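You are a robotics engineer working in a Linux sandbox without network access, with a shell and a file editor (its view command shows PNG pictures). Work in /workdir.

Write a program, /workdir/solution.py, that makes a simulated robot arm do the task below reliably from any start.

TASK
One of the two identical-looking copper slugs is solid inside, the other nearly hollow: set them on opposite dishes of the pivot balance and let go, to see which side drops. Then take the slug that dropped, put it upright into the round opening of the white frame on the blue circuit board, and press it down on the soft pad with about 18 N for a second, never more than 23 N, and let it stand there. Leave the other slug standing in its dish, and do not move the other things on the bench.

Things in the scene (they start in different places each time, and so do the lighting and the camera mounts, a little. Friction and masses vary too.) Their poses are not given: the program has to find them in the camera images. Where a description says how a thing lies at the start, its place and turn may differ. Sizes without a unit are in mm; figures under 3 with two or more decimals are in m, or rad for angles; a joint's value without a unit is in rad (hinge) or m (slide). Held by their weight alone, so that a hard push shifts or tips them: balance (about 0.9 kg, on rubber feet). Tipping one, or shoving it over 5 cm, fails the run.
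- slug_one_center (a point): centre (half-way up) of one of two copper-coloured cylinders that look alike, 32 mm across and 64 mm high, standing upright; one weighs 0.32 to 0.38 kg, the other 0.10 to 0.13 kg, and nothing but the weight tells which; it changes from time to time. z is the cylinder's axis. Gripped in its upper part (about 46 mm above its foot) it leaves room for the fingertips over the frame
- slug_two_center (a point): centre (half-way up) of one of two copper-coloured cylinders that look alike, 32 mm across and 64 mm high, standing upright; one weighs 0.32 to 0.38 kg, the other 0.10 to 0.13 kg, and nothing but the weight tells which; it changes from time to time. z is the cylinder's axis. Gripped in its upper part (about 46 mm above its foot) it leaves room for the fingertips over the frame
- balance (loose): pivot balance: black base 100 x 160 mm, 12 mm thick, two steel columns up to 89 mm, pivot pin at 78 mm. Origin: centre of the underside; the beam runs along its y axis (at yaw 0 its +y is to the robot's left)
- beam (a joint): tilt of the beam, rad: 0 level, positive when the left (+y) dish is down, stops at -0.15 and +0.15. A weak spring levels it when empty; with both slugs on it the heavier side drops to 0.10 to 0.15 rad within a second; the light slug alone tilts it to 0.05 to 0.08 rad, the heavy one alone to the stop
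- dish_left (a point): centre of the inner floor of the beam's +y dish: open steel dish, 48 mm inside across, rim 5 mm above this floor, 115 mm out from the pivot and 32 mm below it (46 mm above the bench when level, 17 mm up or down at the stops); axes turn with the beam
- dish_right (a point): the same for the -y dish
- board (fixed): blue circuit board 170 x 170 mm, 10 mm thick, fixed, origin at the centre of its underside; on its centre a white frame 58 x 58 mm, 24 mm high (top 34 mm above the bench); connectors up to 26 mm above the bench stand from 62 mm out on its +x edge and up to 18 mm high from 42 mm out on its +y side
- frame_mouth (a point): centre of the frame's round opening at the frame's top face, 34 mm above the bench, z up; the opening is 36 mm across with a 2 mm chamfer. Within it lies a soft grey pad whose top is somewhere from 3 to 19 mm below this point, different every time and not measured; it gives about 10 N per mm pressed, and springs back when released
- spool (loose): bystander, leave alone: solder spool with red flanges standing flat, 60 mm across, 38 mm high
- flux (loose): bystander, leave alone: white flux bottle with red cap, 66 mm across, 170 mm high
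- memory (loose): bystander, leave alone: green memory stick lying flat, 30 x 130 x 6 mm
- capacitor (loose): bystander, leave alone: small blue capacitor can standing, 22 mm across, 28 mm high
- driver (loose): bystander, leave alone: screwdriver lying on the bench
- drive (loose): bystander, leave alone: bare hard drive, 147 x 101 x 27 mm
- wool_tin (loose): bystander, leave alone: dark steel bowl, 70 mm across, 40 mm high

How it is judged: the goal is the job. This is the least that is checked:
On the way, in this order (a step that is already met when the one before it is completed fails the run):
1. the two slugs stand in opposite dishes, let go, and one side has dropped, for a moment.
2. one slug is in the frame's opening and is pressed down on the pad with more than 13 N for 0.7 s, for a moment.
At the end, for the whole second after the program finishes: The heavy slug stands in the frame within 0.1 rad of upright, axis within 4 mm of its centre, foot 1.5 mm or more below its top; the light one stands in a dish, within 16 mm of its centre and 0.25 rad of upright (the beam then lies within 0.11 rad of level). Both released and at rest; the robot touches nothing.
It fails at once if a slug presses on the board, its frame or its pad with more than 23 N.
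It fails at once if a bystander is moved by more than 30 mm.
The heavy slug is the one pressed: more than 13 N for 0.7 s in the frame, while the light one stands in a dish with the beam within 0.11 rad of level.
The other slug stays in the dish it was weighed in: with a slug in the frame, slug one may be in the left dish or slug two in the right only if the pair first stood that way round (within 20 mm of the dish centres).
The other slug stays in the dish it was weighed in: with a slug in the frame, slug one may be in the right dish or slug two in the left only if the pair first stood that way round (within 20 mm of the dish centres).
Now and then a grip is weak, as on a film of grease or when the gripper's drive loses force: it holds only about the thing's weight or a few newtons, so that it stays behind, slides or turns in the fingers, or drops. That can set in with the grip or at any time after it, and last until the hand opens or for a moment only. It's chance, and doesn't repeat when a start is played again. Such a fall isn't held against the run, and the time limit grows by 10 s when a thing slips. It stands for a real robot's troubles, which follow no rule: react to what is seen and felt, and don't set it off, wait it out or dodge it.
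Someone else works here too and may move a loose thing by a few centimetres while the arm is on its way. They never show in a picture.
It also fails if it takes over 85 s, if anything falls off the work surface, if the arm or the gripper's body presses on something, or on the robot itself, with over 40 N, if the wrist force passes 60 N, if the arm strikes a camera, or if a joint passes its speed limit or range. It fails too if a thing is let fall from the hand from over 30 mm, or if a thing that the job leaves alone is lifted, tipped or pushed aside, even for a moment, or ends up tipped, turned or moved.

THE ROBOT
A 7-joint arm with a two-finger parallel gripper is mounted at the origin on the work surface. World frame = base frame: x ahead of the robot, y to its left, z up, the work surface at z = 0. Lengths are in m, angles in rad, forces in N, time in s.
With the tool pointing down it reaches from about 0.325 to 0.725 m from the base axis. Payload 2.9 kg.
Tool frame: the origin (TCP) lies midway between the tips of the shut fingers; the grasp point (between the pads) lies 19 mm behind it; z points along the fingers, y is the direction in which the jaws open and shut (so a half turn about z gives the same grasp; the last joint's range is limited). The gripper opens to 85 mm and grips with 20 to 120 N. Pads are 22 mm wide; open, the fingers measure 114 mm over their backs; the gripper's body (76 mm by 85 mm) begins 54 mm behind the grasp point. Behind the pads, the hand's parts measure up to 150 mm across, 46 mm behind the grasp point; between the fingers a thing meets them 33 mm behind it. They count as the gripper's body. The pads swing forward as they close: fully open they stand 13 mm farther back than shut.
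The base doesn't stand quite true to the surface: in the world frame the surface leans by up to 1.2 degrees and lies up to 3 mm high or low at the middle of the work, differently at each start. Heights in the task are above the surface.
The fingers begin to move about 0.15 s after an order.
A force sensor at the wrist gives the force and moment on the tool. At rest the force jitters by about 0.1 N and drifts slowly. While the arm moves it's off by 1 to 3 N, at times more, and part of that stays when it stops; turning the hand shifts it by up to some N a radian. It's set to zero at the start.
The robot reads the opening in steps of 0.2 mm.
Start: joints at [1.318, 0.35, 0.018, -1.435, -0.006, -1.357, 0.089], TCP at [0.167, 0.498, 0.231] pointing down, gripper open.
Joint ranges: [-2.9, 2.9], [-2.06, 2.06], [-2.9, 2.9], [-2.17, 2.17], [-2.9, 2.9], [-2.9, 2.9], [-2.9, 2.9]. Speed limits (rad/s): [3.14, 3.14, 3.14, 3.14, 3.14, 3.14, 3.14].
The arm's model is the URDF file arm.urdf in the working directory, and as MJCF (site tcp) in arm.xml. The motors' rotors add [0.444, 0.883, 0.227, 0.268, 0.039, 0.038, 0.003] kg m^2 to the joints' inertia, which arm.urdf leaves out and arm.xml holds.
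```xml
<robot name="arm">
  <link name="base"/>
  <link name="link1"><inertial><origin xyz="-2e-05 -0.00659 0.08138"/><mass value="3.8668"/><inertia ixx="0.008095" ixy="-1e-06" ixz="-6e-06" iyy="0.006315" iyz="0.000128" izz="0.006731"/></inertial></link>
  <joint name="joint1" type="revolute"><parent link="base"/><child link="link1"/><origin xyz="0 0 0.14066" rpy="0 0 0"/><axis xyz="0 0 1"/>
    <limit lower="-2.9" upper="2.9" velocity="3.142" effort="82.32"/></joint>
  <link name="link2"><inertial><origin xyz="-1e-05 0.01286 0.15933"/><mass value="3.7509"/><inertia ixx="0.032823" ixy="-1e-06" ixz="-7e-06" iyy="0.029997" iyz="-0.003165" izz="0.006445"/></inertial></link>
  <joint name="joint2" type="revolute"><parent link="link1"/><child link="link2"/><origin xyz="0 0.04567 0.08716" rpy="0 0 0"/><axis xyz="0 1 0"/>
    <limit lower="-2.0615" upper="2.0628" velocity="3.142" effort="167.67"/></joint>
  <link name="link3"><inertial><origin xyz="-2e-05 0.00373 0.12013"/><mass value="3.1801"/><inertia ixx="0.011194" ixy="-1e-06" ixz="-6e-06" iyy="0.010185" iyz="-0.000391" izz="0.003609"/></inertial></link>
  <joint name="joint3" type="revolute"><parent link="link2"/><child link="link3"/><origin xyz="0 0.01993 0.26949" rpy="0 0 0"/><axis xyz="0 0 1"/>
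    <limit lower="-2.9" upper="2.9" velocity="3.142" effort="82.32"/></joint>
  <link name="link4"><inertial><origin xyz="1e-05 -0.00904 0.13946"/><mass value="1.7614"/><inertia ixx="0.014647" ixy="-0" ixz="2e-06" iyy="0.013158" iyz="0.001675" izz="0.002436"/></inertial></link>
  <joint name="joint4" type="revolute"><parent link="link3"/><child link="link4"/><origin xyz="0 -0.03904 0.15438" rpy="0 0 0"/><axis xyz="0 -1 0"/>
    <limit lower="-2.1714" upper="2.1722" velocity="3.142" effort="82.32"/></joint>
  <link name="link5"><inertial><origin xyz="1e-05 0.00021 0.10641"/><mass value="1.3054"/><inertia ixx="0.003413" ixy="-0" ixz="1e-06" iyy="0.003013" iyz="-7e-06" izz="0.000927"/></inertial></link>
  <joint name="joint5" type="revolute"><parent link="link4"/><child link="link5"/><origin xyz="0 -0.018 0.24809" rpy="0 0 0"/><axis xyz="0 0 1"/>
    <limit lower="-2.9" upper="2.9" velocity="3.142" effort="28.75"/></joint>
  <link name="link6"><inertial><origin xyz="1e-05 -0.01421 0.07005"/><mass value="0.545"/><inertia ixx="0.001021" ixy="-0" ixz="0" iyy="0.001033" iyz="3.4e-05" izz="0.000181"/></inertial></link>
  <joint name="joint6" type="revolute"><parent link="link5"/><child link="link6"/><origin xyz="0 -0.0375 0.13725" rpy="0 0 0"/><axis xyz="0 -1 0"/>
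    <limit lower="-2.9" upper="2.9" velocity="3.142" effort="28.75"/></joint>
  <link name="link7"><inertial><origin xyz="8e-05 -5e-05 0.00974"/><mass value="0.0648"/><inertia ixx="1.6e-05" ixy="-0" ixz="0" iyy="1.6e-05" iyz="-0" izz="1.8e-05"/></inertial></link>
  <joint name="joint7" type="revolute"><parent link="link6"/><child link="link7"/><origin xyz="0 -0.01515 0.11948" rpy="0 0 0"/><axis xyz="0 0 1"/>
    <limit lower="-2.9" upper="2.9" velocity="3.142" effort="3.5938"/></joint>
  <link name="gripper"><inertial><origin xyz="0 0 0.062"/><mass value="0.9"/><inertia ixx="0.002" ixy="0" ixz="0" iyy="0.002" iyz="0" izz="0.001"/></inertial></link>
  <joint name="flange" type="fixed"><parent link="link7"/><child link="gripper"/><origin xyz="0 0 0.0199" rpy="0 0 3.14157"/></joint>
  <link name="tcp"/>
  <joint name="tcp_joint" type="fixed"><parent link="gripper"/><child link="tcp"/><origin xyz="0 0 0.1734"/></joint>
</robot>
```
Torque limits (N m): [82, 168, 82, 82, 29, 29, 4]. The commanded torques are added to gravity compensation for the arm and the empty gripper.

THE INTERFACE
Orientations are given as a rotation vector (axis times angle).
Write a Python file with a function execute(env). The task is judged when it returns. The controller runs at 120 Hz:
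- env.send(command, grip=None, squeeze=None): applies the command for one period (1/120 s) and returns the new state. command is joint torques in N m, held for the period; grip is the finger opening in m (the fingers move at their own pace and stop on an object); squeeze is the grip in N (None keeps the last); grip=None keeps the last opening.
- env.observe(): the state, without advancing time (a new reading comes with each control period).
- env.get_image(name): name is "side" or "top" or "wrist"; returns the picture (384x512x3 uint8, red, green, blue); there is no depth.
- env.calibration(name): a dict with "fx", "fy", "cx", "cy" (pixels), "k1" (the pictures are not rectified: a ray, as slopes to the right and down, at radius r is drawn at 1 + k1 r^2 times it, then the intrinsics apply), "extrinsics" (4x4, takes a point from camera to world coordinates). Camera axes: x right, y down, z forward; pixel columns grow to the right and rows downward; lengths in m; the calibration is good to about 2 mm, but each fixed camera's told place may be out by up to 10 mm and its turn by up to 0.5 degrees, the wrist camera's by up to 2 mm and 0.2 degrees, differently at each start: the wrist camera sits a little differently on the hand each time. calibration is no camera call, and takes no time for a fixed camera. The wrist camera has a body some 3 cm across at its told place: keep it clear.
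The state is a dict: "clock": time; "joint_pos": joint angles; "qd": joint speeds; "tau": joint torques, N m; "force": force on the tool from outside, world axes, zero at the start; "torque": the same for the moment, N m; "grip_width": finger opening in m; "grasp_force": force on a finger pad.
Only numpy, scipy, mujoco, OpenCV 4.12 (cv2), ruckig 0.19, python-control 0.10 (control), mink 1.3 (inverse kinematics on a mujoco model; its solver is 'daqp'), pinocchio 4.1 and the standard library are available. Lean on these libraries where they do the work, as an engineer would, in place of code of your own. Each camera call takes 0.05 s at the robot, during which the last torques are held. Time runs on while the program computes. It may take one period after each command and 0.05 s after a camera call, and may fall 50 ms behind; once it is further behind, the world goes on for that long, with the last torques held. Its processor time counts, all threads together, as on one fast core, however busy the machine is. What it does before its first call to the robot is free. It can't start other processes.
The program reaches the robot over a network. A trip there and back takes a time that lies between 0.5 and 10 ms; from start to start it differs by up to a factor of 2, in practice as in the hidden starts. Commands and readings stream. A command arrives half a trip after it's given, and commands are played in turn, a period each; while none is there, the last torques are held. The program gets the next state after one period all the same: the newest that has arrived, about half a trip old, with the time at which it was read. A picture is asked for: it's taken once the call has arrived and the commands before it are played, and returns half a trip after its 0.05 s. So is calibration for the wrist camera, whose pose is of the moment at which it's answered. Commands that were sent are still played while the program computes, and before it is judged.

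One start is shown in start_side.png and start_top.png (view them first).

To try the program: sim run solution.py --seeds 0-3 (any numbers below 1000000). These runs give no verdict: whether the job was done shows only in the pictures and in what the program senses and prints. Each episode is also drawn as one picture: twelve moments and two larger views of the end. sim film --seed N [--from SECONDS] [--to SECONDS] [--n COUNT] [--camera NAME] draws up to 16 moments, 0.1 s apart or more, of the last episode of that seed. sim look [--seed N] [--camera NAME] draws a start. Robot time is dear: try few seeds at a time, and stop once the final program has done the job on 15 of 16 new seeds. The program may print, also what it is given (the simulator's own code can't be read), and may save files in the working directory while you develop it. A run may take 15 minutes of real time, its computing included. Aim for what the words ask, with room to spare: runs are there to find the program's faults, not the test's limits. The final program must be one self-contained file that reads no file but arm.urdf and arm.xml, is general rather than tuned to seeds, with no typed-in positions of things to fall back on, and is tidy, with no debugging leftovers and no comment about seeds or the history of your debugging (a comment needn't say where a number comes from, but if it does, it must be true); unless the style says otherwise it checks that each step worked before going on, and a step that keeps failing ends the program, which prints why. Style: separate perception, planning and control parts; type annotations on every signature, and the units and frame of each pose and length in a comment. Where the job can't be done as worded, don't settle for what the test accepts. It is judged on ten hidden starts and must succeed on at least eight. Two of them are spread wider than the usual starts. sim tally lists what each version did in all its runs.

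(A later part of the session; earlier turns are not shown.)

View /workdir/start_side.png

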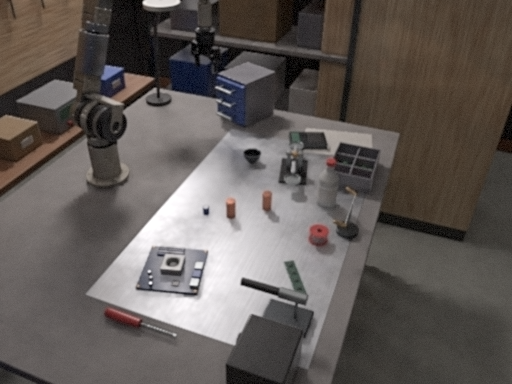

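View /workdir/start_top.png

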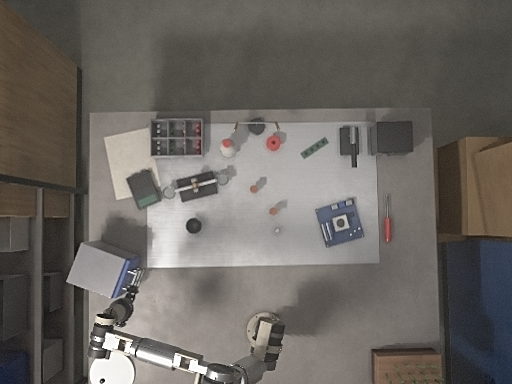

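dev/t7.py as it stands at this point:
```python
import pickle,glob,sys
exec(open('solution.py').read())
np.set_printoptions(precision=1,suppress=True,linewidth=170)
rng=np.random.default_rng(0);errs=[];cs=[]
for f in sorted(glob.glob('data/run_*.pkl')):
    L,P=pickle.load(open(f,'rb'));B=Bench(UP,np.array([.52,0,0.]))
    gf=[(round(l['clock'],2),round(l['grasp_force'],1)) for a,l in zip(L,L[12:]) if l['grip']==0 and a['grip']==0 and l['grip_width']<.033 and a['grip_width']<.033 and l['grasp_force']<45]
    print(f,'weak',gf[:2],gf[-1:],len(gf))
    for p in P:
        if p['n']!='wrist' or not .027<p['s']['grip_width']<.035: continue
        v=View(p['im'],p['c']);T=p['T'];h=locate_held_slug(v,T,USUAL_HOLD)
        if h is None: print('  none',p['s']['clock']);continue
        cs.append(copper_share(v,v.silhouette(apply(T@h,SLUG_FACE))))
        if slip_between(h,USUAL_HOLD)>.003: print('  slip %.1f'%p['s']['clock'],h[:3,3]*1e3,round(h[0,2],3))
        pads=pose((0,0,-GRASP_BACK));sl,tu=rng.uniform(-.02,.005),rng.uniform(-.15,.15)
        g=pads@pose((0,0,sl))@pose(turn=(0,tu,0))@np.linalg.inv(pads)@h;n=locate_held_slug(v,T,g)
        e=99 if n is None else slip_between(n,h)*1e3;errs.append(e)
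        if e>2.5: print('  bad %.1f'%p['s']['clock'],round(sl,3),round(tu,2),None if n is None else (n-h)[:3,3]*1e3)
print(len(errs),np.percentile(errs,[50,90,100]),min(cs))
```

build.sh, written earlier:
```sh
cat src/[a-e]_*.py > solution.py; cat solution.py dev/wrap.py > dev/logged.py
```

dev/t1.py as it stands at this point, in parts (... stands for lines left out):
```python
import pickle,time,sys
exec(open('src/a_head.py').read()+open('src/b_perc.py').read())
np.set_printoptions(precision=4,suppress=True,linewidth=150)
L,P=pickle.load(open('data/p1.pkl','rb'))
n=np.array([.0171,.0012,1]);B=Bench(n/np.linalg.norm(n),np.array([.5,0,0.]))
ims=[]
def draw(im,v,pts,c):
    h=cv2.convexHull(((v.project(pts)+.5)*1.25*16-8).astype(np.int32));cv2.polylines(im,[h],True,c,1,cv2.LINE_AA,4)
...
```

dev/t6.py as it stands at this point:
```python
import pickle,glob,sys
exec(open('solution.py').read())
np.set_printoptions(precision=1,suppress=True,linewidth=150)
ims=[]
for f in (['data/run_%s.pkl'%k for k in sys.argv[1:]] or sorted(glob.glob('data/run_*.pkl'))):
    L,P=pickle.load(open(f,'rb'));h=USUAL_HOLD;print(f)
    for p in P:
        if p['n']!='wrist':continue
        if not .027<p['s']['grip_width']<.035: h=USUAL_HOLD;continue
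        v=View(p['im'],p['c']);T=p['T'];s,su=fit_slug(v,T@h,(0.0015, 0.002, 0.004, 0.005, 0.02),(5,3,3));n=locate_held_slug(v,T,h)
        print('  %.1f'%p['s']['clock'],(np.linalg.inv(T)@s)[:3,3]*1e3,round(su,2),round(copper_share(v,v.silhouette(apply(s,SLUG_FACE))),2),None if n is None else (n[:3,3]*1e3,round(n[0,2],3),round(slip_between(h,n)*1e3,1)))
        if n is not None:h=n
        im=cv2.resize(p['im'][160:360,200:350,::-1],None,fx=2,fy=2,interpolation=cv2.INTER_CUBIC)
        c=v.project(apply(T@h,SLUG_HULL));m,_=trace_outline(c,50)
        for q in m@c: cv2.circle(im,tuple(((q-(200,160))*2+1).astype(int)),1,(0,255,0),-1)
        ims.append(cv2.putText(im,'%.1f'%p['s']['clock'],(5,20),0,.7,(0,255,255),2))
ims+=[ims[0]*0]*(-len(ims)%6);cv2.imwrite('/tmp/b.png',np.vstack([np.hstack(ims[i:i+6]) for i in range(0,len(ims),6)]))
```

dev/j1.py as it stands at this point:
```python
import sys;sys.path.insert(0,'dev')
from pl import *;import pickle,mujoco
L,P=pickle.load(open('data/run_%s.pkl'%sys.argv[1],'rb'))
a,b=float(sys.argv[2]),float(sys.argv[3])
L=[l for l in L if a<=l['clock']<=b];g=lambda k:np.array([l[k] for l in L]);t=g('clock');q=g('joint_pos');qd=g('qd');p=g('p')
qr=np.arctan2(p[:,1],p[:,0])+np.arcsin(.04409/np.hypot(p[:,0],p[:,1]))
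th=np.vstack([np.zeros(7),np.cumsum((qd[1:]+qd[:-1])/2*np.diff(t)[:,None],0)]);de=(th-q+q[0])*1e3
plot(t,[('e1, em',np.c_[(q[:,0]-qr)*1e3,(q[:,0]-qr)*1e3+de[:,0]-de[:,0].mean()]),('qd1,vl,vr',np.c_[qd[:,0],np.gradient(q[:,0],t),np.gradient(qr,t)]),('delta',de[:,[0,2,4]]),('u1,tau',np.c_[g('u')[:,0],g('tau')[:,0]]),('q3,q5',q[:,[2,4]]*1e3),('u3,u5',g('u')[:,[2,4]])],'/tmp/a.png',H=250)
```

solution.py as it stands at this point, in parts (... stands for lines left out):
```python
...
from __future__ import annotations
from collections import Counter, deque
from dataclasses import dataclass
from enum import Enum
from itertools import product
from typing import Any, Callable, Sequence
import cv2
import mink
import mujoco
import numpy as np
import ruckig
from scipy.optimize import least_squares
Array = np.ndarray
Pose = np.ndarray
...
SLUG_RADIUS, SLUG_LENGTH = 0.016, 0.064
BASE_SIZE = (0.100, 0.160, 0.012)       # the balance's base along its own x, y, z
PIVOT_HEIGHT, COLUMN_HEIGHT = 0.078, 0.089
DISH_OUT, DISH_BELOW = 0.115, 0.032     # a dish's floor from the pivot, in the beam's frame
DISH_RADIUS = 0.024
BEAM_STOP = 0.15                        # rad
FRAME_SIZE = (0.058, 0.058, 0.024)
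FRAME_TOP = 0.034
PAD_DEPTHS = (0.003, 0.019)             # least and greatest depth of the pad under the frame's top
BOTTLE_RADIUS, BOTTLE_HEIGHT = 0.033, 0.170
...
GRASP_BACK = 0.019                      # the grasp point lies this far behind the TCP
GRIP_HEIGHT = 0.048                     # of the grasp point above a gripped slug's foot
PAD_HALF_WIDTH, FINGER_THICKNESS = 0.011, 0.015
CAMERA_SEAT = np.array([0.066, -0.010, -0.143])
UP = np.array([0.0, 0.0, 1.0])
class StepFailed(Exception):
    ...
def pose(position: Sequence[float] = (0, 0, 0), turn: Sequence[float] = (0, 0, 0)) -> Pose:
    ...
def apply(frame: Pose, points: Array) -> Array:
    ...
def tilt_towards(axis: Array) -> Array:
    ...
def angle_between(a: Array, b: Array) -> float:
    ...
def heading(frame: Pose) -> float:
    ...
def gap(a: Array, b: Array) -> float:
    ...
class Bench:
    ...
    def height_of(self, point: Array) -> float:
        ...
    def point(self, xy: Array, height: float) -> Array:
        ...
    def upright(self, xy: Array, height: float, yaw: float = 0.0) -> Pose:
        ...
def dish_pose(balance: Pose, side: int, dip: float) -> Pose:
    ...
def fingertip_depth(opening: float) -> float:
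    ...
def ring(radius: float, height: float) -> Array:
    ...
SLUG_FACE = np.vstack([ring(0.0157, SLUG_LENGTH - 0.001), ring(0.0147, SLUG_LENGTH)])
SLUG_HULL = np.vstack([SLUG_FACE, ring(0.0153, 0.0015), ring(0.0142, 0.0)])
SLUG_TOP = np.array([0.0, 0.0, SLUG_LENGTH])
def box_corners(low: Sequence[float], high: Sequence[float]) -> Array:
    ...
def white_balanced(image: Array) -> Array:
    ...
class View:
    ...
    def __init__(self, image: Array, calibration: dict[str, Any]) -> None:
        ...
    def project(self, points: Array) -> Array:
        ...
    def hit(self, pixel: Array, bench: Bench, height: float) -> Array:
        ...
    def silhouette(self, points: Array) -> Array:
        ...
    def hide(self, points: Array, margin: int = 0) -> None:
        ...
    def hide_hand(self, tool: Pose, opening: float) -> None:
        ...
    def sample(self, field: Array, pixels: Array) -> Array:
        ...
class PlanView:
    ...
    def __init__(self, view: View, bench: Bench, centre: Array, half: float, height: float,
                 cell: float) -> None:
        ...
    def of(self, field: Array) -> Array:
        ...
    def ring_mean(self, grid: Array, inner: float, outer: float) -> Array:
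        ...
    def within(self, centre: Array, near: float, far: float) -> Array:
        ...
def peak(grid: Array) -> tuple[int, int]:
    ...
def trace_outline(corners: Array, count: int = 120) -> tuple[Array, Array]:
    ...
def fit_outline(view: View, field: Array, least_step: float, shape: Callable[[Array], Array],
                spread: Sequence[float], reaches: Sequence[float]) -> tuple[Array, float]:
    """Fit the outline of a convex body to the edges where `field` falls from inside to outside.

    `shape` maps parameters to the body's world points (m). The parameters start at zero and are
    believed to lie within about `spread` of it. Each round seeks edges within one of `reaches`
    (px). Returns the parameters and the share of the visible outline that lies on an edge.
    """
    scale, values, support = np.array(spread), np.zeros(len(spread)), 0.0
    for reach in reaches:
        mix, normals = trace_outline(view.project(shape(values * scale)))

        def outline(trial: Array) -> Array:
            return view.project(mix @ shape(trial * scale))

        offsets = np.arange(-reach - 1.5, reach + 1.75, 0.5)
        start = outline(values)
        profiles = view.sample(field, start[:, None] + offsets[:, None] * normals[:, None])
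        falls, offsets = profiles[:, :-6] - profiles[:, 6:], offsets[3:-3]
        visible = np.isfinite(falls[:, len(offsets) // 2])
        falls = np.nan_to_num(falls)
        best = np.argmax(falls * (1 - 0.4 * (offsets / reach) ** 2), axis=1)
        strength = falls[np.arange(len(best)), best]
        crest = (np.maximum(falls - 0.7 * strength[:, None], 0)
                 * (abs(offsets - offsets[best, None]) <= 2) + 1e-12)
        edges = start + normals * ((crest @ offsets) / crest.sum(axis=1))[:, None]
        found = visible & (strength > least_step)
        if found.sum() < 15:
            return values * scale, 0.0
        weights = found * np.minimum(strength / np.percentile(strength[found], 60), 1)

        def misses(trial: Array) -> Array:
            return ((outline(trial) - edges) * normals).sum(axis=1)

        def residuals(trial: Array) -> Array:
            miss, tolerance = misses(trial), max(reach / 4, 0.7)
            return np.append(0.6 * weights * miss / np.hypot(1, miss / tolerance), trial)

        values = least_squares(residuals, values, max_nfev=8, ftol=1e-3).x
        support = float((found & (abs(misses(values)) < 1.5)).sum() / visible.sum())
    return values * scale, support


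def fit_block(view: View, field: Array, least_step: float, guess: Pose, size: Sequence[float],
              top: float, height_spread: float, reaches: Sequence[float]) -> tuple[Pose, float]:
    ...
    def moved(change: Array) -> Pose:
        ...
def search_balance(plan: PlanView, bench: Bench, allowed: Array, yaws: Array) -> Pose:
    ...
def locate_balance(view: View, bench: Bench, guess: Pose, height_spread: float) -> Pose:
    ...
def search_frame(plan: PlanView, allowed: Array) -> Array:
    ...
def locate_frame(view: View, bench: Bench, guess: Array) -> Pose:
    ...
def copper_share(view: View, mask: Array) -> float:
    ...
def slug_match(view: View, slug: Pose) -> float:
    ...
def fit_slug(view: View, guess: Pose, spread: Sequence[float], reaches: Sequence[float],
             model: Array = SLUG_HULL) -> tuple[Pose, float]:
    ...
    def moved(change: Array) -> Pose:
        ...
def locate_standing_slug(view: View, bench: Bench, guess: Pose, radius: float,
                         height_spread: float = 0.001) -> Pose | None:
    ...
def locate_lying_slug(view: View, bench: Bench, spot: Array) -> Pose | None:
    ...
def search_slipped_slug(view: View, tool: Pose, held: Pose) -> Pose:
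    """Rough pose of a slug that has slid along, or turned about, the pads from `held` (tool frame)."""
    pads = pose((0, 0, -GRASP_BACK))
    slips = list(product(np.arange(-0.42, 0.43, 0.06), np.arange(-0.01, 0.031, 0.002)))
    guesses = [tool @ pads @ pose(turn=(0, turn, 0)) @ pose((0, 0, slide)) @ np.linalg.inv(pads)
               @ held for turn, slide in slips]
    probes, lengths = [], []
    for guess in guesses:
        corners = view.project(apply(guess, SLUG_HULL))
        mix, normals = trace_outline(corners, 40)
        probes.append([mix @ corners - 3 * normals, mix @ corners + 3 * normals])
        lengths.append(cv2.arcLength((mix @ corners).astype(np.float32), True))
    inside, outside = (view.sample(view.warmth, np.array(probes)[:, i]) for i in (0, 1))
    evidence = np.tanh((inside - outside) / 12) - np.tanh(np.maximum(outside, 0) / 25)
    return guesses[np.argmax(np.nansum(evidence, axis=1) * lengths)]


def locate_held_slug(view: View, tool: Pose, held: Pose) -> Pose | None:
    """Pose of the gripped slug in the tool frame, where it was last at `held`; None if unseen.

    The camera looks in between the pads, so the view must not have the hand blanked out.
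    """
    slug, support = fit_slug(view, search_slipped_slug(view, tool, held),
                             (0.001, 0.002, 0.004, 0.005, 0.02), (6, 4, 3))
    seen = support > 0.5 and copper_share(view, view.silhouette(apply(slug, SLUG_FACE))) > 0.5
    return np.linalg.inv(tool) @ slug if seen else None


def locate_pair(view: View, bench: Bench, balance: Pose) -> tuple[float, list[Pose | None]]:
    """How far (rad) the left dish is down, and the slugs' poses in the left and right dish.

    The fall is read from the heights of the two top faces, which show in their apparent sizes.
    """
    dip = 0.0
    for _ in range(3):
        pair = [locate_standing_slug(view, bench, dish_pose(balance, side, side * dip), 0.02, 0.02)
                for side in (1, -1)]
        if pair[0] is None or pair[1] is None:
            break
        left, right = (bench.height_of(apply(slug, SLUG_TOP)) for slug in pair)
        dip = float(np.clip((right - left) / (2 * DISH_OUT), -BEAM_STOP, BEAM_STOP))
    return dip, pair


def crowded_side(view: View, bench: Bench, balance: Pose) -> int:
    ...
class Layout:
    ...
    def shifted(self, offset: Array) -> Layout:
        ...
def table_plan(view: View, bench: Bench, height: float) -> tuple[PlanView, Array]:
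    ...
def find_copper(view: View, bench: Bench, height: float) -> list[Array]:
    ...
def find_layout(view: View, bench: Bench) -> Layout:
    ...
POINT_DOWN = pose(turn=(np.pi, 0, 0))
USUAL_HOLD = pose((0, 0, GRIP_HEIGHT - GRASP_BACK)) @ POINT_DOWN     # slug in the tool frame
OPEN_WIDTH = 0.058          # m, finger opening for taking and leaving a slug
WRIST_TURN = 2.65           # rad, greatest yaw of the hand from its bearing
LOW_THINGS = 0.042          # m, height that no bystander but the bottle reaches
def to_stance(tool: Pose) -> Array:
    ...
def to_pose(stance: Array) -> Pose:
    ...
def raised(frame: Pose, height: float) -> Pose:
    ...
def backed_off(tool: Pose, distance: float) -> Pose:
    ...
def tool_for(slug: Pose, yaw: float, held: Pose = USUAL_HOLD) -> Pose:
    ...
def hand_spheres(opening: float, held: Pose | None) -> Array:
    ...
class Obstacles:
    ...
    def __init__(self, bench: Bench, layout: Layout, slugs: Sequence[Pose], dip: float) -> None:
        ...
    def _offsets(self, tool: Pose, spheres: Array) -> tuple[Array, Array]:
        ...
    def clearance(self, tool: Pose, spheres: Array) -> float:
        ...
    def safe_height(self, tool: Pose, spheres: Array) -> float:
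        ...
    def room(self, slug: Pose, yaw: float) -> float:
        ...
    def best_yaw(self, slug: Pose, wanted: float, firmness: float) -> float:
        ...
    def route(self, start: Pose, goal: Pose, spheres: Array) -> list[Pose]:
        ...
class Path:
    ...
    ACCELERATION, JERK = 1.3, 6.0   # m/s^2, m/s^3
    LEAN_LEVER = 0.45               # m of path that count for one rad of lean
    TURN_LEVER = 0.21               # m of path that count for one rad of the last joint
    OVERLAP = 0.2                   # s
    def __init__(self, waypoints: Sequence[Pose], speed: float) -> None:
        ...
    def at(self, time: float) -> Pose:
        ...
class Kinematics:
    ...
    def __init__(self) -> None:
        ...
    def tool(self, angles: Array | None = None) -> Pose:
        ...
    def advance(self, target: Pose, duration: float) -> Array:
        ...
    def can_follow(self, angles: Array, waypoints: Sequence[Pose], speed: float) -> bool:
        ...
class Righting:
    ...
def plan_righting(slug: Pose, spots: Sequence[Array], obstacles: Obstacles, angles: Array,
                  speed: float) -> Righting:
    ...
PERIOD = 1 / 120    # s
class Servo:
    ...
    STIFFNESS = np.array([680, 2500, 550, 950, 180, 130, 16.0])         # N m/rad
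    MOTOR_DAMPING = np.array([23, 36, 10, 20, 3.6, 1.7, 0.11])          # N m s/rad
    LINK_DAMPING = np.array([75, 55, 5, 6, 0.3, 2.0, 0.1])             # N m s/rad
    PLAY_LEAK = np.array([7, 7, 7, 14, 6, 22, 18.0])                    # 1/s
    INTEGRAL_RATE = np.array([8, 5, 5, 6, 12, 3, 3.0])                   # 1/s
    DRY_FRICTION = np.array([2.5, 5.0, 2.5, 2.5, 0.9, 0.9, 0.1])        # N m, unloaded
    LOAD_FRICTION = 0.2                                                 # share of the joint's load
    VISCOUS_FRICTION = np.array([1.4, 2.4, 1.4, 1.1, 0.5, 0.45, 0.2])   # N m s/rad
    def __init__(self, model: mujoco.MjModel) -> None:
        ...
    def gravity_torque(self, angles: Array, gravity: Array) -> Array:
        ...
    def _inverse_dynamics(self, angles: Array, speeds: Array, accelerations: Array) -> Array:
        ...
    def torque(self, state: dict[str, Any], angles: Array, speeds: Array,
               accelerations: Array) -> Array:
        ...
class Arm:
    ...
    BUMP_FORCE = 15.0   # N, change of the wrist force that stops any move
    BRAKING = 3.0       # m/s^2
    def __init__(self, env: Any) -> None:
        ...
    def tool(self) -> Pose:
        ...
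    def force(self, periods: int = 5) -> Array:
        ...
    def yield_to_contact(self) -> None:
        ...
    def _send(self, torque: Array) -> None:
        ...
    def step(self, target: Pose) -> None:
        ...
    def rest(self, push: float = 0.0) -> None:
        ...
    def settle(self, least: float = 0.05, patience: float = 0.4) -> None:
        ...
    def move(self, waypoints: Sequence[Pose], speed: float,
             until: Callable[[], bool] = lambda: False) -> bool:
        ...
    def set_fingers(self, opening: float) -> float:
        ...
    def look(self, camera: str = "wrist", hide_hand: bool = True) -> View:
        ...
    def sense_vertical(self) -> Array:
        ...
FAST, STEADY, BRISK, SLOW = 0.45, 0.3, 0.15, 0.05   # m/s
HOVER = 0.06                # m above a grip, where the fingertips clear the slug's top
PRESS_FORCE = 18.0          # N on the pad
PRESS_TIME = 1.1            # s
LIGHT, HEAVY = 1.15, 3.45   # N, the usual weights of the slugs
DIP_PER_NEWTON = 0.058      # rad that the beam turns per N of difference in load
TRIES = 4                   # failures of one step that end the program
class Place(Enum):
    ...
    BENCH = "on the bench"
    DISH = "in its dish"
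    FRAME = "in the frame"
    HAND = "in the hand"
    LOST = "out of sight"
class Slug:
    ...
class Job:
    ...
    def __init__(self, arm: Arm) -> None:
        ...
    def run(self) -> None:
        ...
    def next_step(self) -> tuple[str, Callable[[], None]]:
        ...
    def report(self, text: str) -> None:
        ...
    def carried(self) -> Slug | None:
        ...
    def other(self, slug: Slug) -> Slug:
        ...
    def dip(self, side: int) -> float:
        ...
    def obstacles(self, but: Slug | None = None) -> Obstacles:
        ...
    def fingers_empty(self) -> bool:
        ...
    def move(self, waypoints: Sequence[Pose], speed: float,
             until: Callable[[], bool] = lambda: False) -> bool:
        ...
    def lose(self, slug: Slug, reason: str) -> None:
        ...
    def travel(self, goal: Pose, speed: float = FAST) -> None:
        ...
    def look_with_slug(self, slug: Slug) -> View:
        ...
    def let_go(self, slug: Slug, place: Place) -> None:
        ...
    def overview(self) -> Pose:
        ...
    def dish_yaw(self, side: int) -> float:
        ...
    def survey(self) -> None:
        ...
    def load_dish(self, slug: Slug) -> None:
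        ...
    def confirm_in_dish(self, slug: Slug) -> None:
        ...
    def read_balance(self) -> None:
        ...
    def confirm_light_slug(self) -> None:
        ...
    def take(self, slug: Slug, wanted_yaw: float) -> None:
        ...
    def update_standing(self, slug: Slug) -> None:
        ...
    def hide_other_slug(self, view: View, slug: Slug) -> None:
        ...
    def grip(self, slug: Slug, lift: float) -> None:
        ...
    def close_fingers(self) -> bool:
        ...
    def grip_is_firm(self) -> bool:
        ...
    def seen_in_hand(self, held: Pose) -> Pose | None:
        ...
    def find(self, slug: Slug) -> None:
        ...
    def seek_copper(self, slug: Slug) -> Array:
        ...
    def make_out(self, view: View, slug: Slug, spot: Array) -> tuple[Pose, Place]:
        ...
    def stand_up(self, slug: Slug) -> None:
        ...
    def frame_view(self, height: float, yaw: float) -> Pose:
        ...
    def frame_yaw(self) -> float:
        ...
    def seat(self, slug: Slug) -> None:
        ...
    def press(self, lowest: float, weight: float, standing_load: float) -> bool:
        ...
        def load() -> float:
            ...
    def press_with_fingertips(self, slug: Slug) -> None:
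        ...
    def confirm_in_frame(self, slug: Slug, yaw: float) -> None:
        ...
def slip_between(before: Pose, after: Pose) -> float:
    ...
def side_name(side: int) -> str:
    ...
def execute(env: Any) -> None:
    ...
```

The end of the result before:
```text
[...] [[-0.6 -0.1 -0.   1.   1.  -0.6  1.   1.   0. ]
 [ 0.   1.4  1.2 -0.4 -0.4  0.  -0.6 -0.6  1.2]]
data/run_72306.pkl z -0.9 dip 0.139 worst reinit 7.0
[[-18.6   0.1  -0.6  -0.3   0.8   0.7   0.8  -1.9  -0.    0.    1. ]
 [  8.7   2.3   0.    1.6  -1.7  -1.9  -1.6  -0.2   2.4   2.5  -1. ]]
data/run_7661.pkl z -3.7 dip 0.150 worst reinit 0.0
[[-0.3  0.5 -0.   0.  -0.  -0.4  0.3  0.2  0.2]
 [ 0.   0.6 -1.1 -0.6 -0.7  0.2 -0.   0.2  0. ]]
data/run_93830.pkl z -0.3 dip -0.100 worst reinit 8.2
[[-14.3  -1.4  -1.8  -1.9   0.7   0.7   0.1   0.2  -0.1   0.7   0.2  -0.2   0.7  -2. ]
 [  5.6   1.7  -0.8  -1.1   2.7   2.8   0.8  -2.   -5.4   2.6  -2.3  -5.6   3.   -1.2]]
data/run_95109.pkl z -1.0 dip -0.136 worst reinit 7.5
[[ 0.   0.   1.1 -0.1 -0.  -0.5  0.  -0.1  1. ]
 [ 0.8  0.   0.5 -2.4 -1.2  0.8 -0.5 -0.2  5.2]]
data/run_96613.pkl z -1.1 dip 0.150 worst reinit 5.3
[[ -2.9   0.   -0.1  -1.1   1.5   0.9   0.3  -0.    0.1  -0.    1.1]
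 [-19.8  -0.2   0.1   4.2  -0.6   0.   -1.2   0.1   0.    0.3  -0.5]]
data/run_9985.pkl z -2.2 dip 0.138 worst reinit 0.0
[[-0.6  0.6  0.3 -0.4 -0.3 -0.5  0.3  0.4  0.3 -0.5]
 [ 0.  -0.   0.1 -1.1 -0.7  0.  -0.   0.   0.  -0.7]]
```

```bash
cd /workdir; python dev/t6.py 53329 7661 27257 | cut -c1-150; python - <<'E'
import pickle,numpy as np
for k,ts in (('59071',[7.0]),('95109',[7.28,21.25]),('96613',[20.8])):
    L,P=pickle.load(open(f'/workdir/data/run_{k}.pkl','rb'))
    for t in ts: print(k,[(round(l['clock'],2),round(l['grasp_force'],1),round(l['grip_width']*1e3,1),round(float(l['force'][2]),1)) for l in L if t<l['clock']<t+1.6][::6])
E
```

View /tmp/b.png

```text
data/run_53329.pkl
  7.5 [-0.   1.4 29. ] 0.74 0.99 (array([ 1.5,  1.4, 29.3]), np.float64(-0.045), 2.1)
  8.2 [ 1.7  1.4 29.6] 0.89 0.99 (array([ 2.3,  1.5, 30.2]), np.float64(-0.074), 1.2)
  10.2 [ 1.6  1.4 30.7] 0.91 0.99 (array([ 5.3,  1.6, 29.9]), np.float64(-0.13), 2.9)
  19.3 [ 0.1  1.2 27.9] 0.82 1.0 (array([ 1.1,  1.1, 28.7]), np.float64(-0.038), 1.6)
  20.0 [ 1.3  1.  28.6] 0.89 1.0 (array([ 1.9,  1.2, 29.4]), np.float64(-0.066), 1.1)
  22.2 [ 1.5  1.1 29.3] 0.9 1.0 (array([ 4.8,  1.3, 29.2]), np.float64(-0.12), 2.9)
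  30.6 [-0.6  1.4 29.5] 0.71 1.0 (array([ 2.1,  1.3, 29.2]), np.float64(-0.052), 2.5)
  31.8 [ 1.9  1.4 29.6] 0.83 1.0 (array([ 4.6,  1.6, 29.3]), np.float64(-0.107), 2.5)
  35.1 [ 2.3  1.1 30.5] 0.79 1.0 (array([ 3.3,  1.3, 29.4]), np.float64(-0.086), 1.4)
  36.1 [ 2.3  1.1 29.8] 0.8 1.0 (array([ 2.4,  1.1, 29.4]), np.float64(-0.067), 0.9)
data/run_7661.pkl
  7.9 [ 1.4  0.4 27.6] 0.88 0.99 (array([ 1.4,  0.5, 29. ]), np.float64(-0.045), 1.5)
  10.5 [ 1.3  0.5 29.3] 0.91 1.0 (array([ 3.4,  0.7, 29.5]), np.float64(-0.096), 2.1)
  19.8 [-0.3  0.4 28.4] 0.72 0.99 (array([ 1.7,  0.2, 28.7]), np.float64(-0.048), 1.8)
  21.7 [ 1.7  0.3 28.7] 0.85 0.99 (array([ 2.6,  0.5, 29.5]), np.float64(-0.08), 1.2)
  31.1 [-0.6  0.8 29.5] 0.71 1.0 (array([ 5.3,  1. , 28.9]), np.float64(-0.117), 5.4)
  34.7 [ 3.3  0.7 30.4] 0.69 1.0 (array([ 2. ,  0.5, 29. ]), np.float64(-0.052), 3.3)
  35.8 [ 1.9  0.4 29.5] 0.83 0.99 (array([ 3.6,  0.6, 29.7]), np.float64(-0.096), 1.7)
data/run_27257.pkl
  8.3 [-0.2  0.5 30.3] 0.81 0.99 (array([-0.2,  0.4, 30. ]), np.float64(-0.005), 1.1)
  10.8 [-0.6  0.5 31. ] 0.82 1.0 None
  20.0 [-0.6  0.4 30.3] 0.72 0.99 (array([-0.5,  0.4, 30.1]), np.float64(0.004), 1.3)
  22.0 [-0.6  0.5 30.6] 0.78 1.0 (array([ 1.5,  0.8, 30.9]), np.float64(-0.047), 2.2)
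  31.4 [ 0.4  0.4 30.4] 0.79 1.0 (array([ 0.7,  0.6, 31.7]), np.float64(-0.039), 2.9)
  34.6 [ 0.   0.4 32.2] 0.68 0.99 (array([ 0.2,  0.4, 31.7]), np.float64(-0.033), 0.6)
  35.7 [ 0.3  0.3 31.8] 0.7 0.97 (array([ 1.9,  0.5, 32.1]), np.float64(-0.079), 1.8)
59071 [(7.01, 46.2, 30.4, -0.6), (7.06, 14.8, 30.9, 0.4), (7.11, 59.3, 30.1, -0.3), (7.16, 59.2, 30.1, 0.3), (7.21, 59.2, 30.1, 0.2), (7.26, 59.2, 30.1, -0.3), (7.31, 59.2, 30.1, -0.2), (7.36, 59.2, 30.1, 0.3), (7.41, 59.2, 30.1, -0.1), (7.46, 59.2, 30.1, -0.3), (7.51, 59.2, 30.1, -0.3), (7.56, 59.2, 30.1, -0.6), (7.67, 59.2, 30.1, -0.2), (7.72, 59.2, 30.1, 0.4), (7.77, 59.2, 30.1, 0.0), (7.82, 59.2, 30.1, -0.4), (7.87, 59.2, 30.1, 0.5), (7.92, 59.2, 30.1, -0.4), (7.97, 59.2, 30.1, -0.3), (8.02, 59.2, 30.1, -0.8), (8.07, 59.2, 30.1, -1.0), (8.12, 59.2, 30.1, -0.6), (8.17, 59.2, 30.1, -0.7), (8.22, 59.2, 30.1, -0.6), (8.27, 59.2, 30.1, -0.5), (8.32, 59.2, 30.1, -0.6), (8.37, 59.2, 30.1, -0.7), (8.42, 59.2, 30.1, -0.8), (8.47, 59.2, 30.1, -1.2), (8.52, 59.2, 30.1, -0.6), (8.57, 59.2, 30.1, -0.8)]
95109 [(7.28, 59.4, 31.1, -2.7), (7.33, 59.5, 30.1, -3.1), (7.38, 59.5, 30.1, -3.9), (7.43, 59.5, 30.1, -3.9), (7.48, 59.5, 30.1, -3.7), (7.53, 59.5, 30.1, -2.2), (7.58, 59.6, 30.1, -3.5), (7.63, 59.6, 30.1, -4.0), (7.68, 59.6, 30.1, -3.2), (7.73, 59.6, 30.1, -3.2), (7.78, 59.6, 30.1, -3.6), (7.83, 59.6, 30.1, -3.3), (7.88, 59.6, 30.1, -3.1), (8.0, 59.6, 30.1, -3.3), (8.05, 59.6, 30.1, -3.4), (8.1, 59.6, 30.1, -3.5), (8.15, 59.6, 30.1, -2.9), (8.2, 59.6, 30.1, -3.5), (8.25, 59.6, 30.1, -3.4), (8.3, 59.6, 30.1, -2.4), (8.35, 59.6, 30.1, -3.2), (8.4, 59.6, 30.1, -3.0), (8.45, 59.6, 30.1, -3.3), (8.5, 59.6, 30.1, -3.4), (8.55, 59.6, 30.1, -3.6), (8.6, 59.6, 30.1, -3.2), (8.65, 59.6, 30.1, -2.9), (8.7, 59.6, 30.1, -3.2), (8.75, 59.6, 30.1, -3.6), (8.8, 59.6, 30.1, -3.3), (8.85, 59.6, 30.1, -3.5)]
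95109 [(21.26, 60.4, 29.4, -3.7), (21.31, 13.5, 30.4, -2.2), (21.36, 62.5, 29.2, -4.6), (21.41, 62.5, 29.2, -3.7), (21.46, 62.6, 29.2, -3.2), (21.51, 62.6, 29.2, -3.8), (21.56, 62.6, 29.2, -3.9), (21.61, 62.7, 29.2, -3.6), (21.66, 62.7, 29.2, -2.9), (21.71, 62.6, 29.2, -2.8), (21.76, 62.7, 29.2, -2.9), (21.81, 62.6, 29.2, -3.1), (21.86, 62.6, 29.2, -3.8), (21.91, 62.6, 29.2, -4.7), (21.96, 62.6, 29.2, -5.0), (22.01, 62.6, 29.2, -4.7), (22.06, 62.6, 29.2, -4.4), (22.11, 62.6, 29.2, -3.9), (22.16, 62.6, 29.2, -4.9), (22.21, 62.6, 29.2, -4.0), (22.26, 62.6, 29.2, -3.3), (22.31, 62.6, 29.2, -5.0), (22.36, 62.6, 29.2, -3.8), (22.41, 62.6, 29.2, -2.9), (22.46, 62.7, 29.2, -2.8), (22.51, 62.7, 29.2, -3.6), (22.56, 62.6, 29.2, -3.0), (22.61, 62.7, 29.2, -3.3), (22.66, 62.6, 29.2, -4.8), (22.71, 62.6, 29.2, -3.8), (22.76, 62.6, 29.2, -4.0), (22.81, 62.6, 29.2, -4.1)]
96613 [(20.81, 48.4, 30.4, 1.0), (20.86, 26.3, 30.6, -0.3), (20.91, 20.7, 30.6, -1.4), (20.96, 20.1, 30.6, -0.5), (21.01, 20.0, 30.6, -0.5), (21.06, 19.9, 30.6, 0.4), (21.11, 19.9, 30.6, -0.4), (21.16, 19.9, 30.6, -0.8), (21.21, 19.9, 30.6, -0.4), (21.26, 19.9, 30.6, -0.3), (21.31, 19.9, 30.6, -0.3), (21.36, 19.9, 30.6, -0.5), (21.41, 19.9, 30.6, 0.5), (21.46, 19.9, 30.6, -0.3), (21.57, 19.9, 30.6, -0.4), (21.62, 19.9, 30.6, -0.2), (21.68, 19.9, 30.6, -0.5), (21.73, 19.9, 30.6, -0.9), (21.77, 19.9, 30.6, -0.5), (21.82, 19.9, 30.6, -0.4), (21.88, 19.9, 30.6, 0.2), (21.93, 19.9, 30.6, 0.2), (21.98, 19.9, 30.6, -0.6), (22.02, 19.9, 30.6, -0.4), (22.07, 19.9, 30.6, -0.3), (22.12, 19.5, 30.6, 0.1), (22.18, 19.5, 30.6, -0.4), (22.23, 19.5, 30.6, -0.3), (22.27, 19.5, 30.6, -0.1), (22.32, 19.6, 30.6, 0.4), (22.38, 0.0, 33.1, 0.7)]
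```

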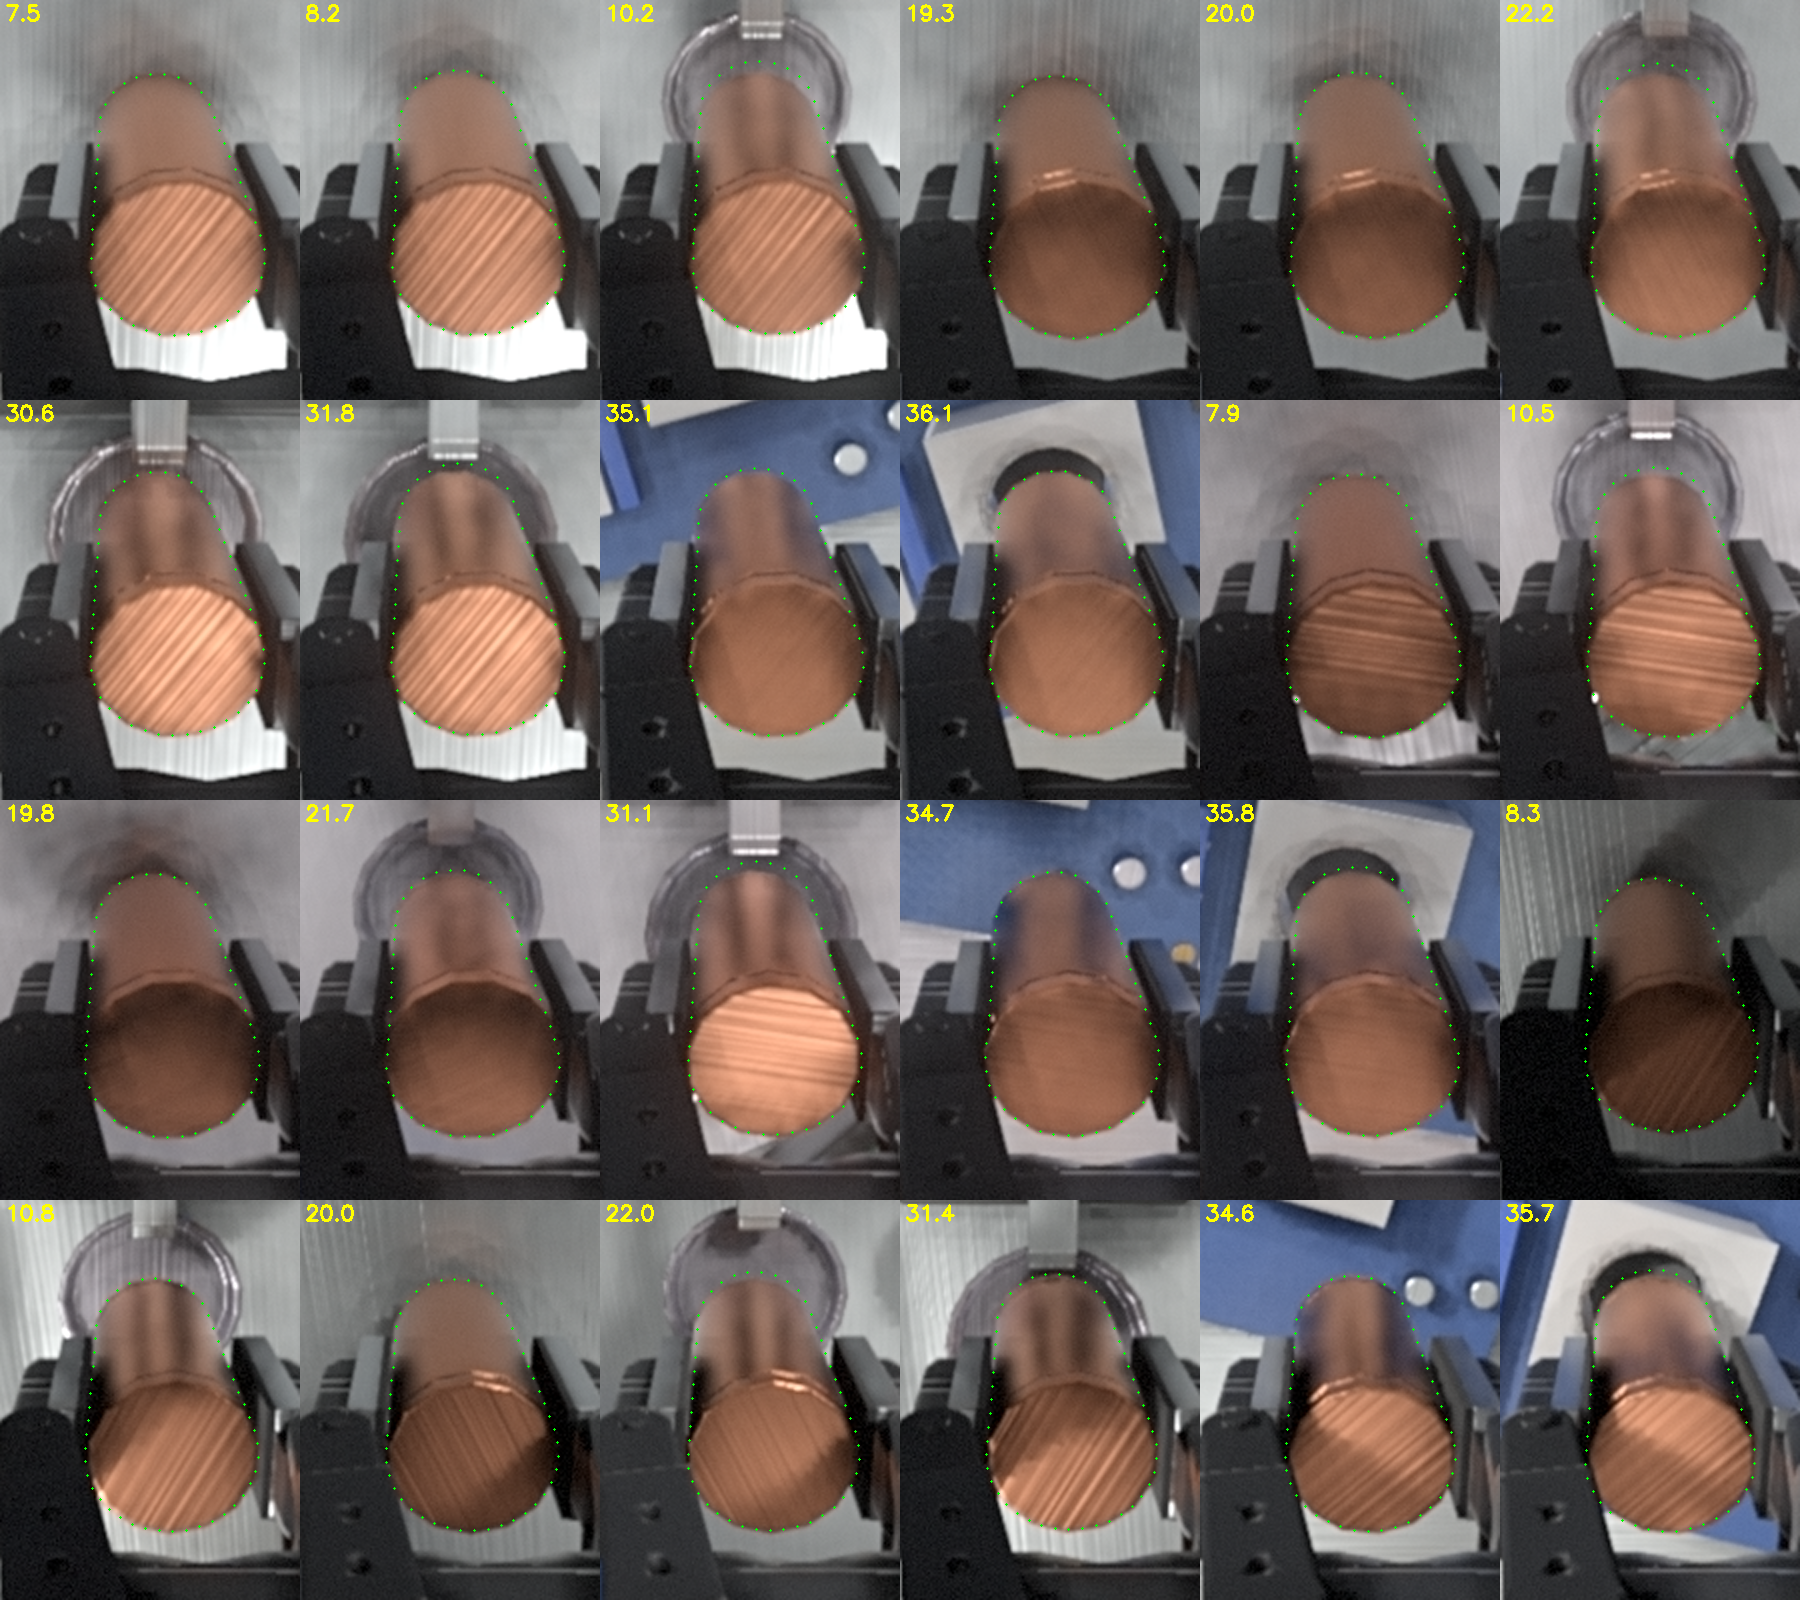

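```bash
cd /workdir; python - <<'E'
s=open('src/b_perc.py').read()
s=s.replace("weights = found * np.minimum(strength / np.percentile(strength[found], 60), 1)","weights = found * np.minimum(strength / (2.5 * least_step), 1)")
s=s.replace("np.argmax(np.nansum(evidence, axis=1) * lengths)","np.argmax(np.nansum(evidence, axis=1) * np.sqrt(lengths))")
a=s.index('    slug, support = fit_slug(view, search_slipped');b=s.index('def locate_pair')
s=s[:a]+'''    spread = (0.0015, 0.002, 0.004, 0.005, 0.03)
    slug, support = fit_slug(view, tool @ held, spread, (6, 4, 3))
    slipped, rival = fit_slug(view, search_slipped_slug(view, tool, held), spread, (9, 6, 4, 3))
    if rival > support + 0.04:
        slug, support = slipped, rival
    seen = support > 0.5 and copper_share(view, view.silhouette(apply(slug, SLUG_FACE))) > 0.5
    return np.linalg.inv(tool) @ slug if seen else None


'''+s[b:]
open('src/b_perc.py','w').write(s)
E
sh build.sh; python dev/t7.py | grep -v weak; python dev/t6.py 53329 7661 27257 96613| cut -c1-150
cat > dev/t10.py <<'E'
import pickle,glob,sys
exec(open('solution.py').read())
np.set_printoptions(precision=1,suppress=True,linewidth=200)
rng=np.random.default_rng(0);ims=[]
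for f in sorted(glob.glob('data/run_*.pkl')):
    L,P=pickle.load(open(f,'rb'));m=Servo(mujoco.MjModel.from_xml_path('arm.xml'))
    A=np.transpose([m.gravity_torque(L[20]['joint_pos'],a) for a in np.eye(3)]);g=np.linalg.lstsq(A,np.mean([l['tau'] for l in L[6:24]],0),rcond=None)[0]
    B=Bench(-g/np.linalg.norm(g),np.array([.52,0,0.]));b=find_layout(View(P[0]['im'],P[0]['c']),B).balance;n=0
    for i,p in enumerate(P[1:]):
        if p['n']!='wrist':continue
        T=p['T'];l=(np.linalg.inv(b)@T)[:3,3]
        if i and not(abs(l[0])<.03 and .08<abs(l[1])<.15): continue
        v=View(p['im'],p['c']);v.hide_hand(T,p['s']['grip_width'])
        if p['s']['grip_width']<.04: v.hide(apply(T@USUAL_HOLD,SLUG_HULL),4)
        b=locate_balance(v,B,b,.003 if i==0 else .0005)
        if i==0: B.anchor=b[:3,3]
        R=[b]+[locate_balance(v,B,b@pose((*rng.uniform(-.03,.03,2),0),(0,0,rng.uniform(-.1,.1))),.0005) for k in range(3)]
        w=max(gap(r[:3,3],b[:3,3]) for r in R)
        if w>.002:
            print(f,p['s']['clock'],round(w,4));n+=1
            if n>2: continue
            im=cv2.resize(p['im'][:,:,::-1],None,fx=2,fy=2,interpolation=cv2.INTER_CUBIC)
            for x in R:
                c=v.project(apply(x,box_corners((-.05,-.08,0),(.05,.08,.012))));mx,_=trace_outline(c,120)
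                for q in mx@c: cv2.circle(im,tuple((q*2+.5).astype(int)),1,(0,0,255),-1)
            ims.append(im[:440,300:760])
if ims: ims+=[ims[0]*0]*(-len(ims)%4);cv2.imwrite('/tmp/a.png',np.vstack([np.hstack(ims[i:i+4]) for i in range(0,len(ims),4)]))
E
python dev/t10.py
```

View /tmp/a.png

```text
  bad 22.4 0.0 0.12 [-0.4  0.2  3. ]
  slip 36.1 [ 2.5  0.8 27.5] -0.038
  bad 8.4 0.002 0.1 [-0.2  0.2  2.5]
  slip 35.0 [-0.9  1.3 35.8] 0.016
  slip 7.9 [ 0.8  0.4 32. ] -0.036
  slip 36.9 [ 1.6 -0.2 26.4] -0.024
92 [0.8 1.4 3.1] 0.9245957126739376
data/run_53329.pkl
  7.5 [ 1.4  1.2 28.4] 0.88 0.99 (array([ 1.4,  1.2, 28.8]), np.float64(-0.032), 1.9)
  8.2 [ 1.7  1.3 29.3] 0.88 0.99 (array([ 1.7,  1.3, 29.5]), np.float64(-0.047), 0.7)
  10.2 [ 1.8  1.2 29.3] 0.92 0.99 (array([ 1.8,  1.3, 29.4]), np.float64(-0.046), 0.1)
  19.3 [ 0.1  1.2 27.9] 0.82 1.0 (array([ 0.7,  1.1, 27.9]), np.float64(-0.016), 1.7)
  20.0 [ 1.3  0.9 27.8] 0.89 1.0 (array([ 1.3,  0.9, 28. ]), np.float64(-0.031), 0.7)
  22.2 [ 1.6  0.8 27.8] 0.91 1.0 (array([ 1.6,  0.8, 27.8]), np.float64(-0.03), 0.3)
  30.6 [-0.1  1.3 29.3] 0.75 1.0 (array([ 1.9,  1. , 28.4]), np.float64(-0.037), 2.2)
  31.8 [ 2.2  0.9 28.5] 0.88 1.0 (array([ 2.2,  0.9, 28.6]), np.float64(-0.047), 0.4)
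  35.1 [ 2.3  0.8 28.2] 0.82 1.0 (array([ 2.3,  0.8, 28.2]), np.float64(-0.046), 0.4)
  36.1 [ 2.5  0.7 28.2] 0.82 1.0 (array([ 2.5,  0.7, 28.3]), np.float64(-0.05), 0.2)
data/run_7661.pkl
  7.9 [ 1.1  0.5 28.1] 0.93 0.99 (array([ 1.1,  0.5, 28.7]), np.float64(-0.035), 1.3)
  10.5 [ 1.3  0.5 29.1] 0.88 1.0 (array([ 1.2,  0.5, 29.4]), np.float64(-0.049), 0.7)
  19.8 [-0.3  0.4 28.5] 0.73 0.99 (array([ 1.7,  0.3, 27.8]), np.float64(-0.032), 2.1)
  21.7 [ 1.8  0.2 28. ] 0.87 0.99 (array([ 1.8,  0.2, 28.1]), np.float64(-0.039), 0.3)
  31.1 [-0.5  0.9 29.6] 0.72 1.0 (array([ 1.8,  0.4, 29.9]), np.float64(-0.059), 2.1)
  34.7 [ 1.7  0.4 30. ] 0.85 1.0 (array([ 1.7,  0.5, 30. ]), np.float64(-0.062), 0.1)
  35.8 [ 1.8  0.3 30.2] 0.87 0.99 (array([ 1.8,  0.3, 30.3]), np.float64(-0.067), 0.3)
data/run_27257.pkl
  8.3 [-0.2  0.5 30.3] 0.8 0.99 (array([-0.3,  0.5, 30.5]), np.float64(-0.009), 1.6)
  10.8 [-0.7  0.6 31.6] 0.83 1.0 (array([-0.7,  0.6, 31.8]), np.float64(-0.019), 1.4)
  20.0 [-0.6  0.4 30.5] 0.72 0.99 (array([-0.6,  0.4, 30.5]), np.float64(0.001), 1.6)
  22.0 [-0.7  0.4 31.2] 0.81 0.99 (array([-0.8,  0.5, 31.6]), np.float64(-0.012), 1.2)
  31.4 [ 0.5  0.5 30.6] 0.8 1.0 (array([ 0.3,  0.6, 31.5]), np.float64(-0.026), 2.5)
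  34.6 [ 0.1  0.4 31.6] 0.68 0.99 (array([ 0.1,  0.4, 31.8]), np.float64(-0.033), 0.5)
  35.7 [ 0.2  0.3 32.1] 0.71 0.98 (array([ 0.2,  0.4, 32.3]), np.float64(-0.046), 0.5)
data/run_96613.pkl
  7.2 [ 0.1  0.6 29. ] 0.85 1.0 (array([ 0.1,  0.6, 29.4]), np.float64(-0.019), 0.8)
  8.1 [ 0.3  0.6 29.8] 0.86 1.0 (array([ 0.4,  0.6, 30.5]), np.float64(-0.042), 1.1)
  10.2 [ 0.1  0.5 30.6] 0.88 1.0 (array([ 0.1,  0.5, 30.6]), np.float64(-0.044), 0.3)
  11.4 [-0.1  0.6 31. ] 0.88 1.0 (array([-0.1,  0.6, 31. ]), np.float64(-0.042), 0.4)
  20.7 [ 0.3  0.4 29.3] 0.96 1.0 (array([ 0.3,  0.4, 29.6]), np.float64(-0.016), 0.8)
  21.5 [ 0.8  0.5 29.8] 0.98 1.0 (array([ 0.8,  0.5, 29.9]), np.float64(-0.03), 0.6)
  25.0 [ 0.1  0.5 29.1] 0.94 1.0 (array([ 0. ,  0.5, 29.3]), np.float64(-0.015), 0.6)
  25.8 [ 0.3  0.4 29.6] 0.97 1.0 (array([ 0.3,  0.4, 29.8]), np.float64(-0.027), 0.6)
  28.0 [ 0.4  0.4 30.2] 0.95 1.0 (array([ 0.4,  0.4, 30.3]), np.float64(-0.033), 0.5)
  36.7 [ 0.2  0.5 28.4] 0.84 0.99 (array([ 0.8,  0.7, 29.4]), np.float64(-0.037), 1.1)
  37.8 [ 0.9  0.5 29.4] 0.92 1.0 (array([ 0.9,  0.5, 29.6]), np.float64(-0.046), 0.3)
  41.4 [ 0.8  0.4 29.6] 0.86 1.0 (array([ 0.8,  0.4, 29.5]), np.float64(-0.04), 0.1)
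  42.4 [ 1.   0.3 29.2] 0.85 0.99 (array([ 1. ,  0.3, 29.2]), np.float64(-0.038), 0.4)
data/run_27257.pkl 44.4083 0.005
data/run_72306.pkl 30.8667 0.0626
data/run_93830.pkl 33.8333 0.0082
data/run_93830.pkl 38.7917 0.0085
Traceback (most recent call last):
  File "/workdir/dev/t10.py", line 17, in <module>
    R=[b]+[locate_balance(v,B,b@pose((*rng.uniform(-.03,.03,2),0),(0,0,rng.uniform(-.1,.1))),.0005) for k in range(3)]
           ~~~~~~~~~~~~~~^^^^^^^^^^^^^^^^^^^^^^^^^^^^^^^^^^^^^^^^^^^^^^^^^^^^^^^^^^^^^^^^^^^^^^^^^^
  File "<string>", line 360, in locate_balance
StepFailed: only 46% of the balance's outline was found
```

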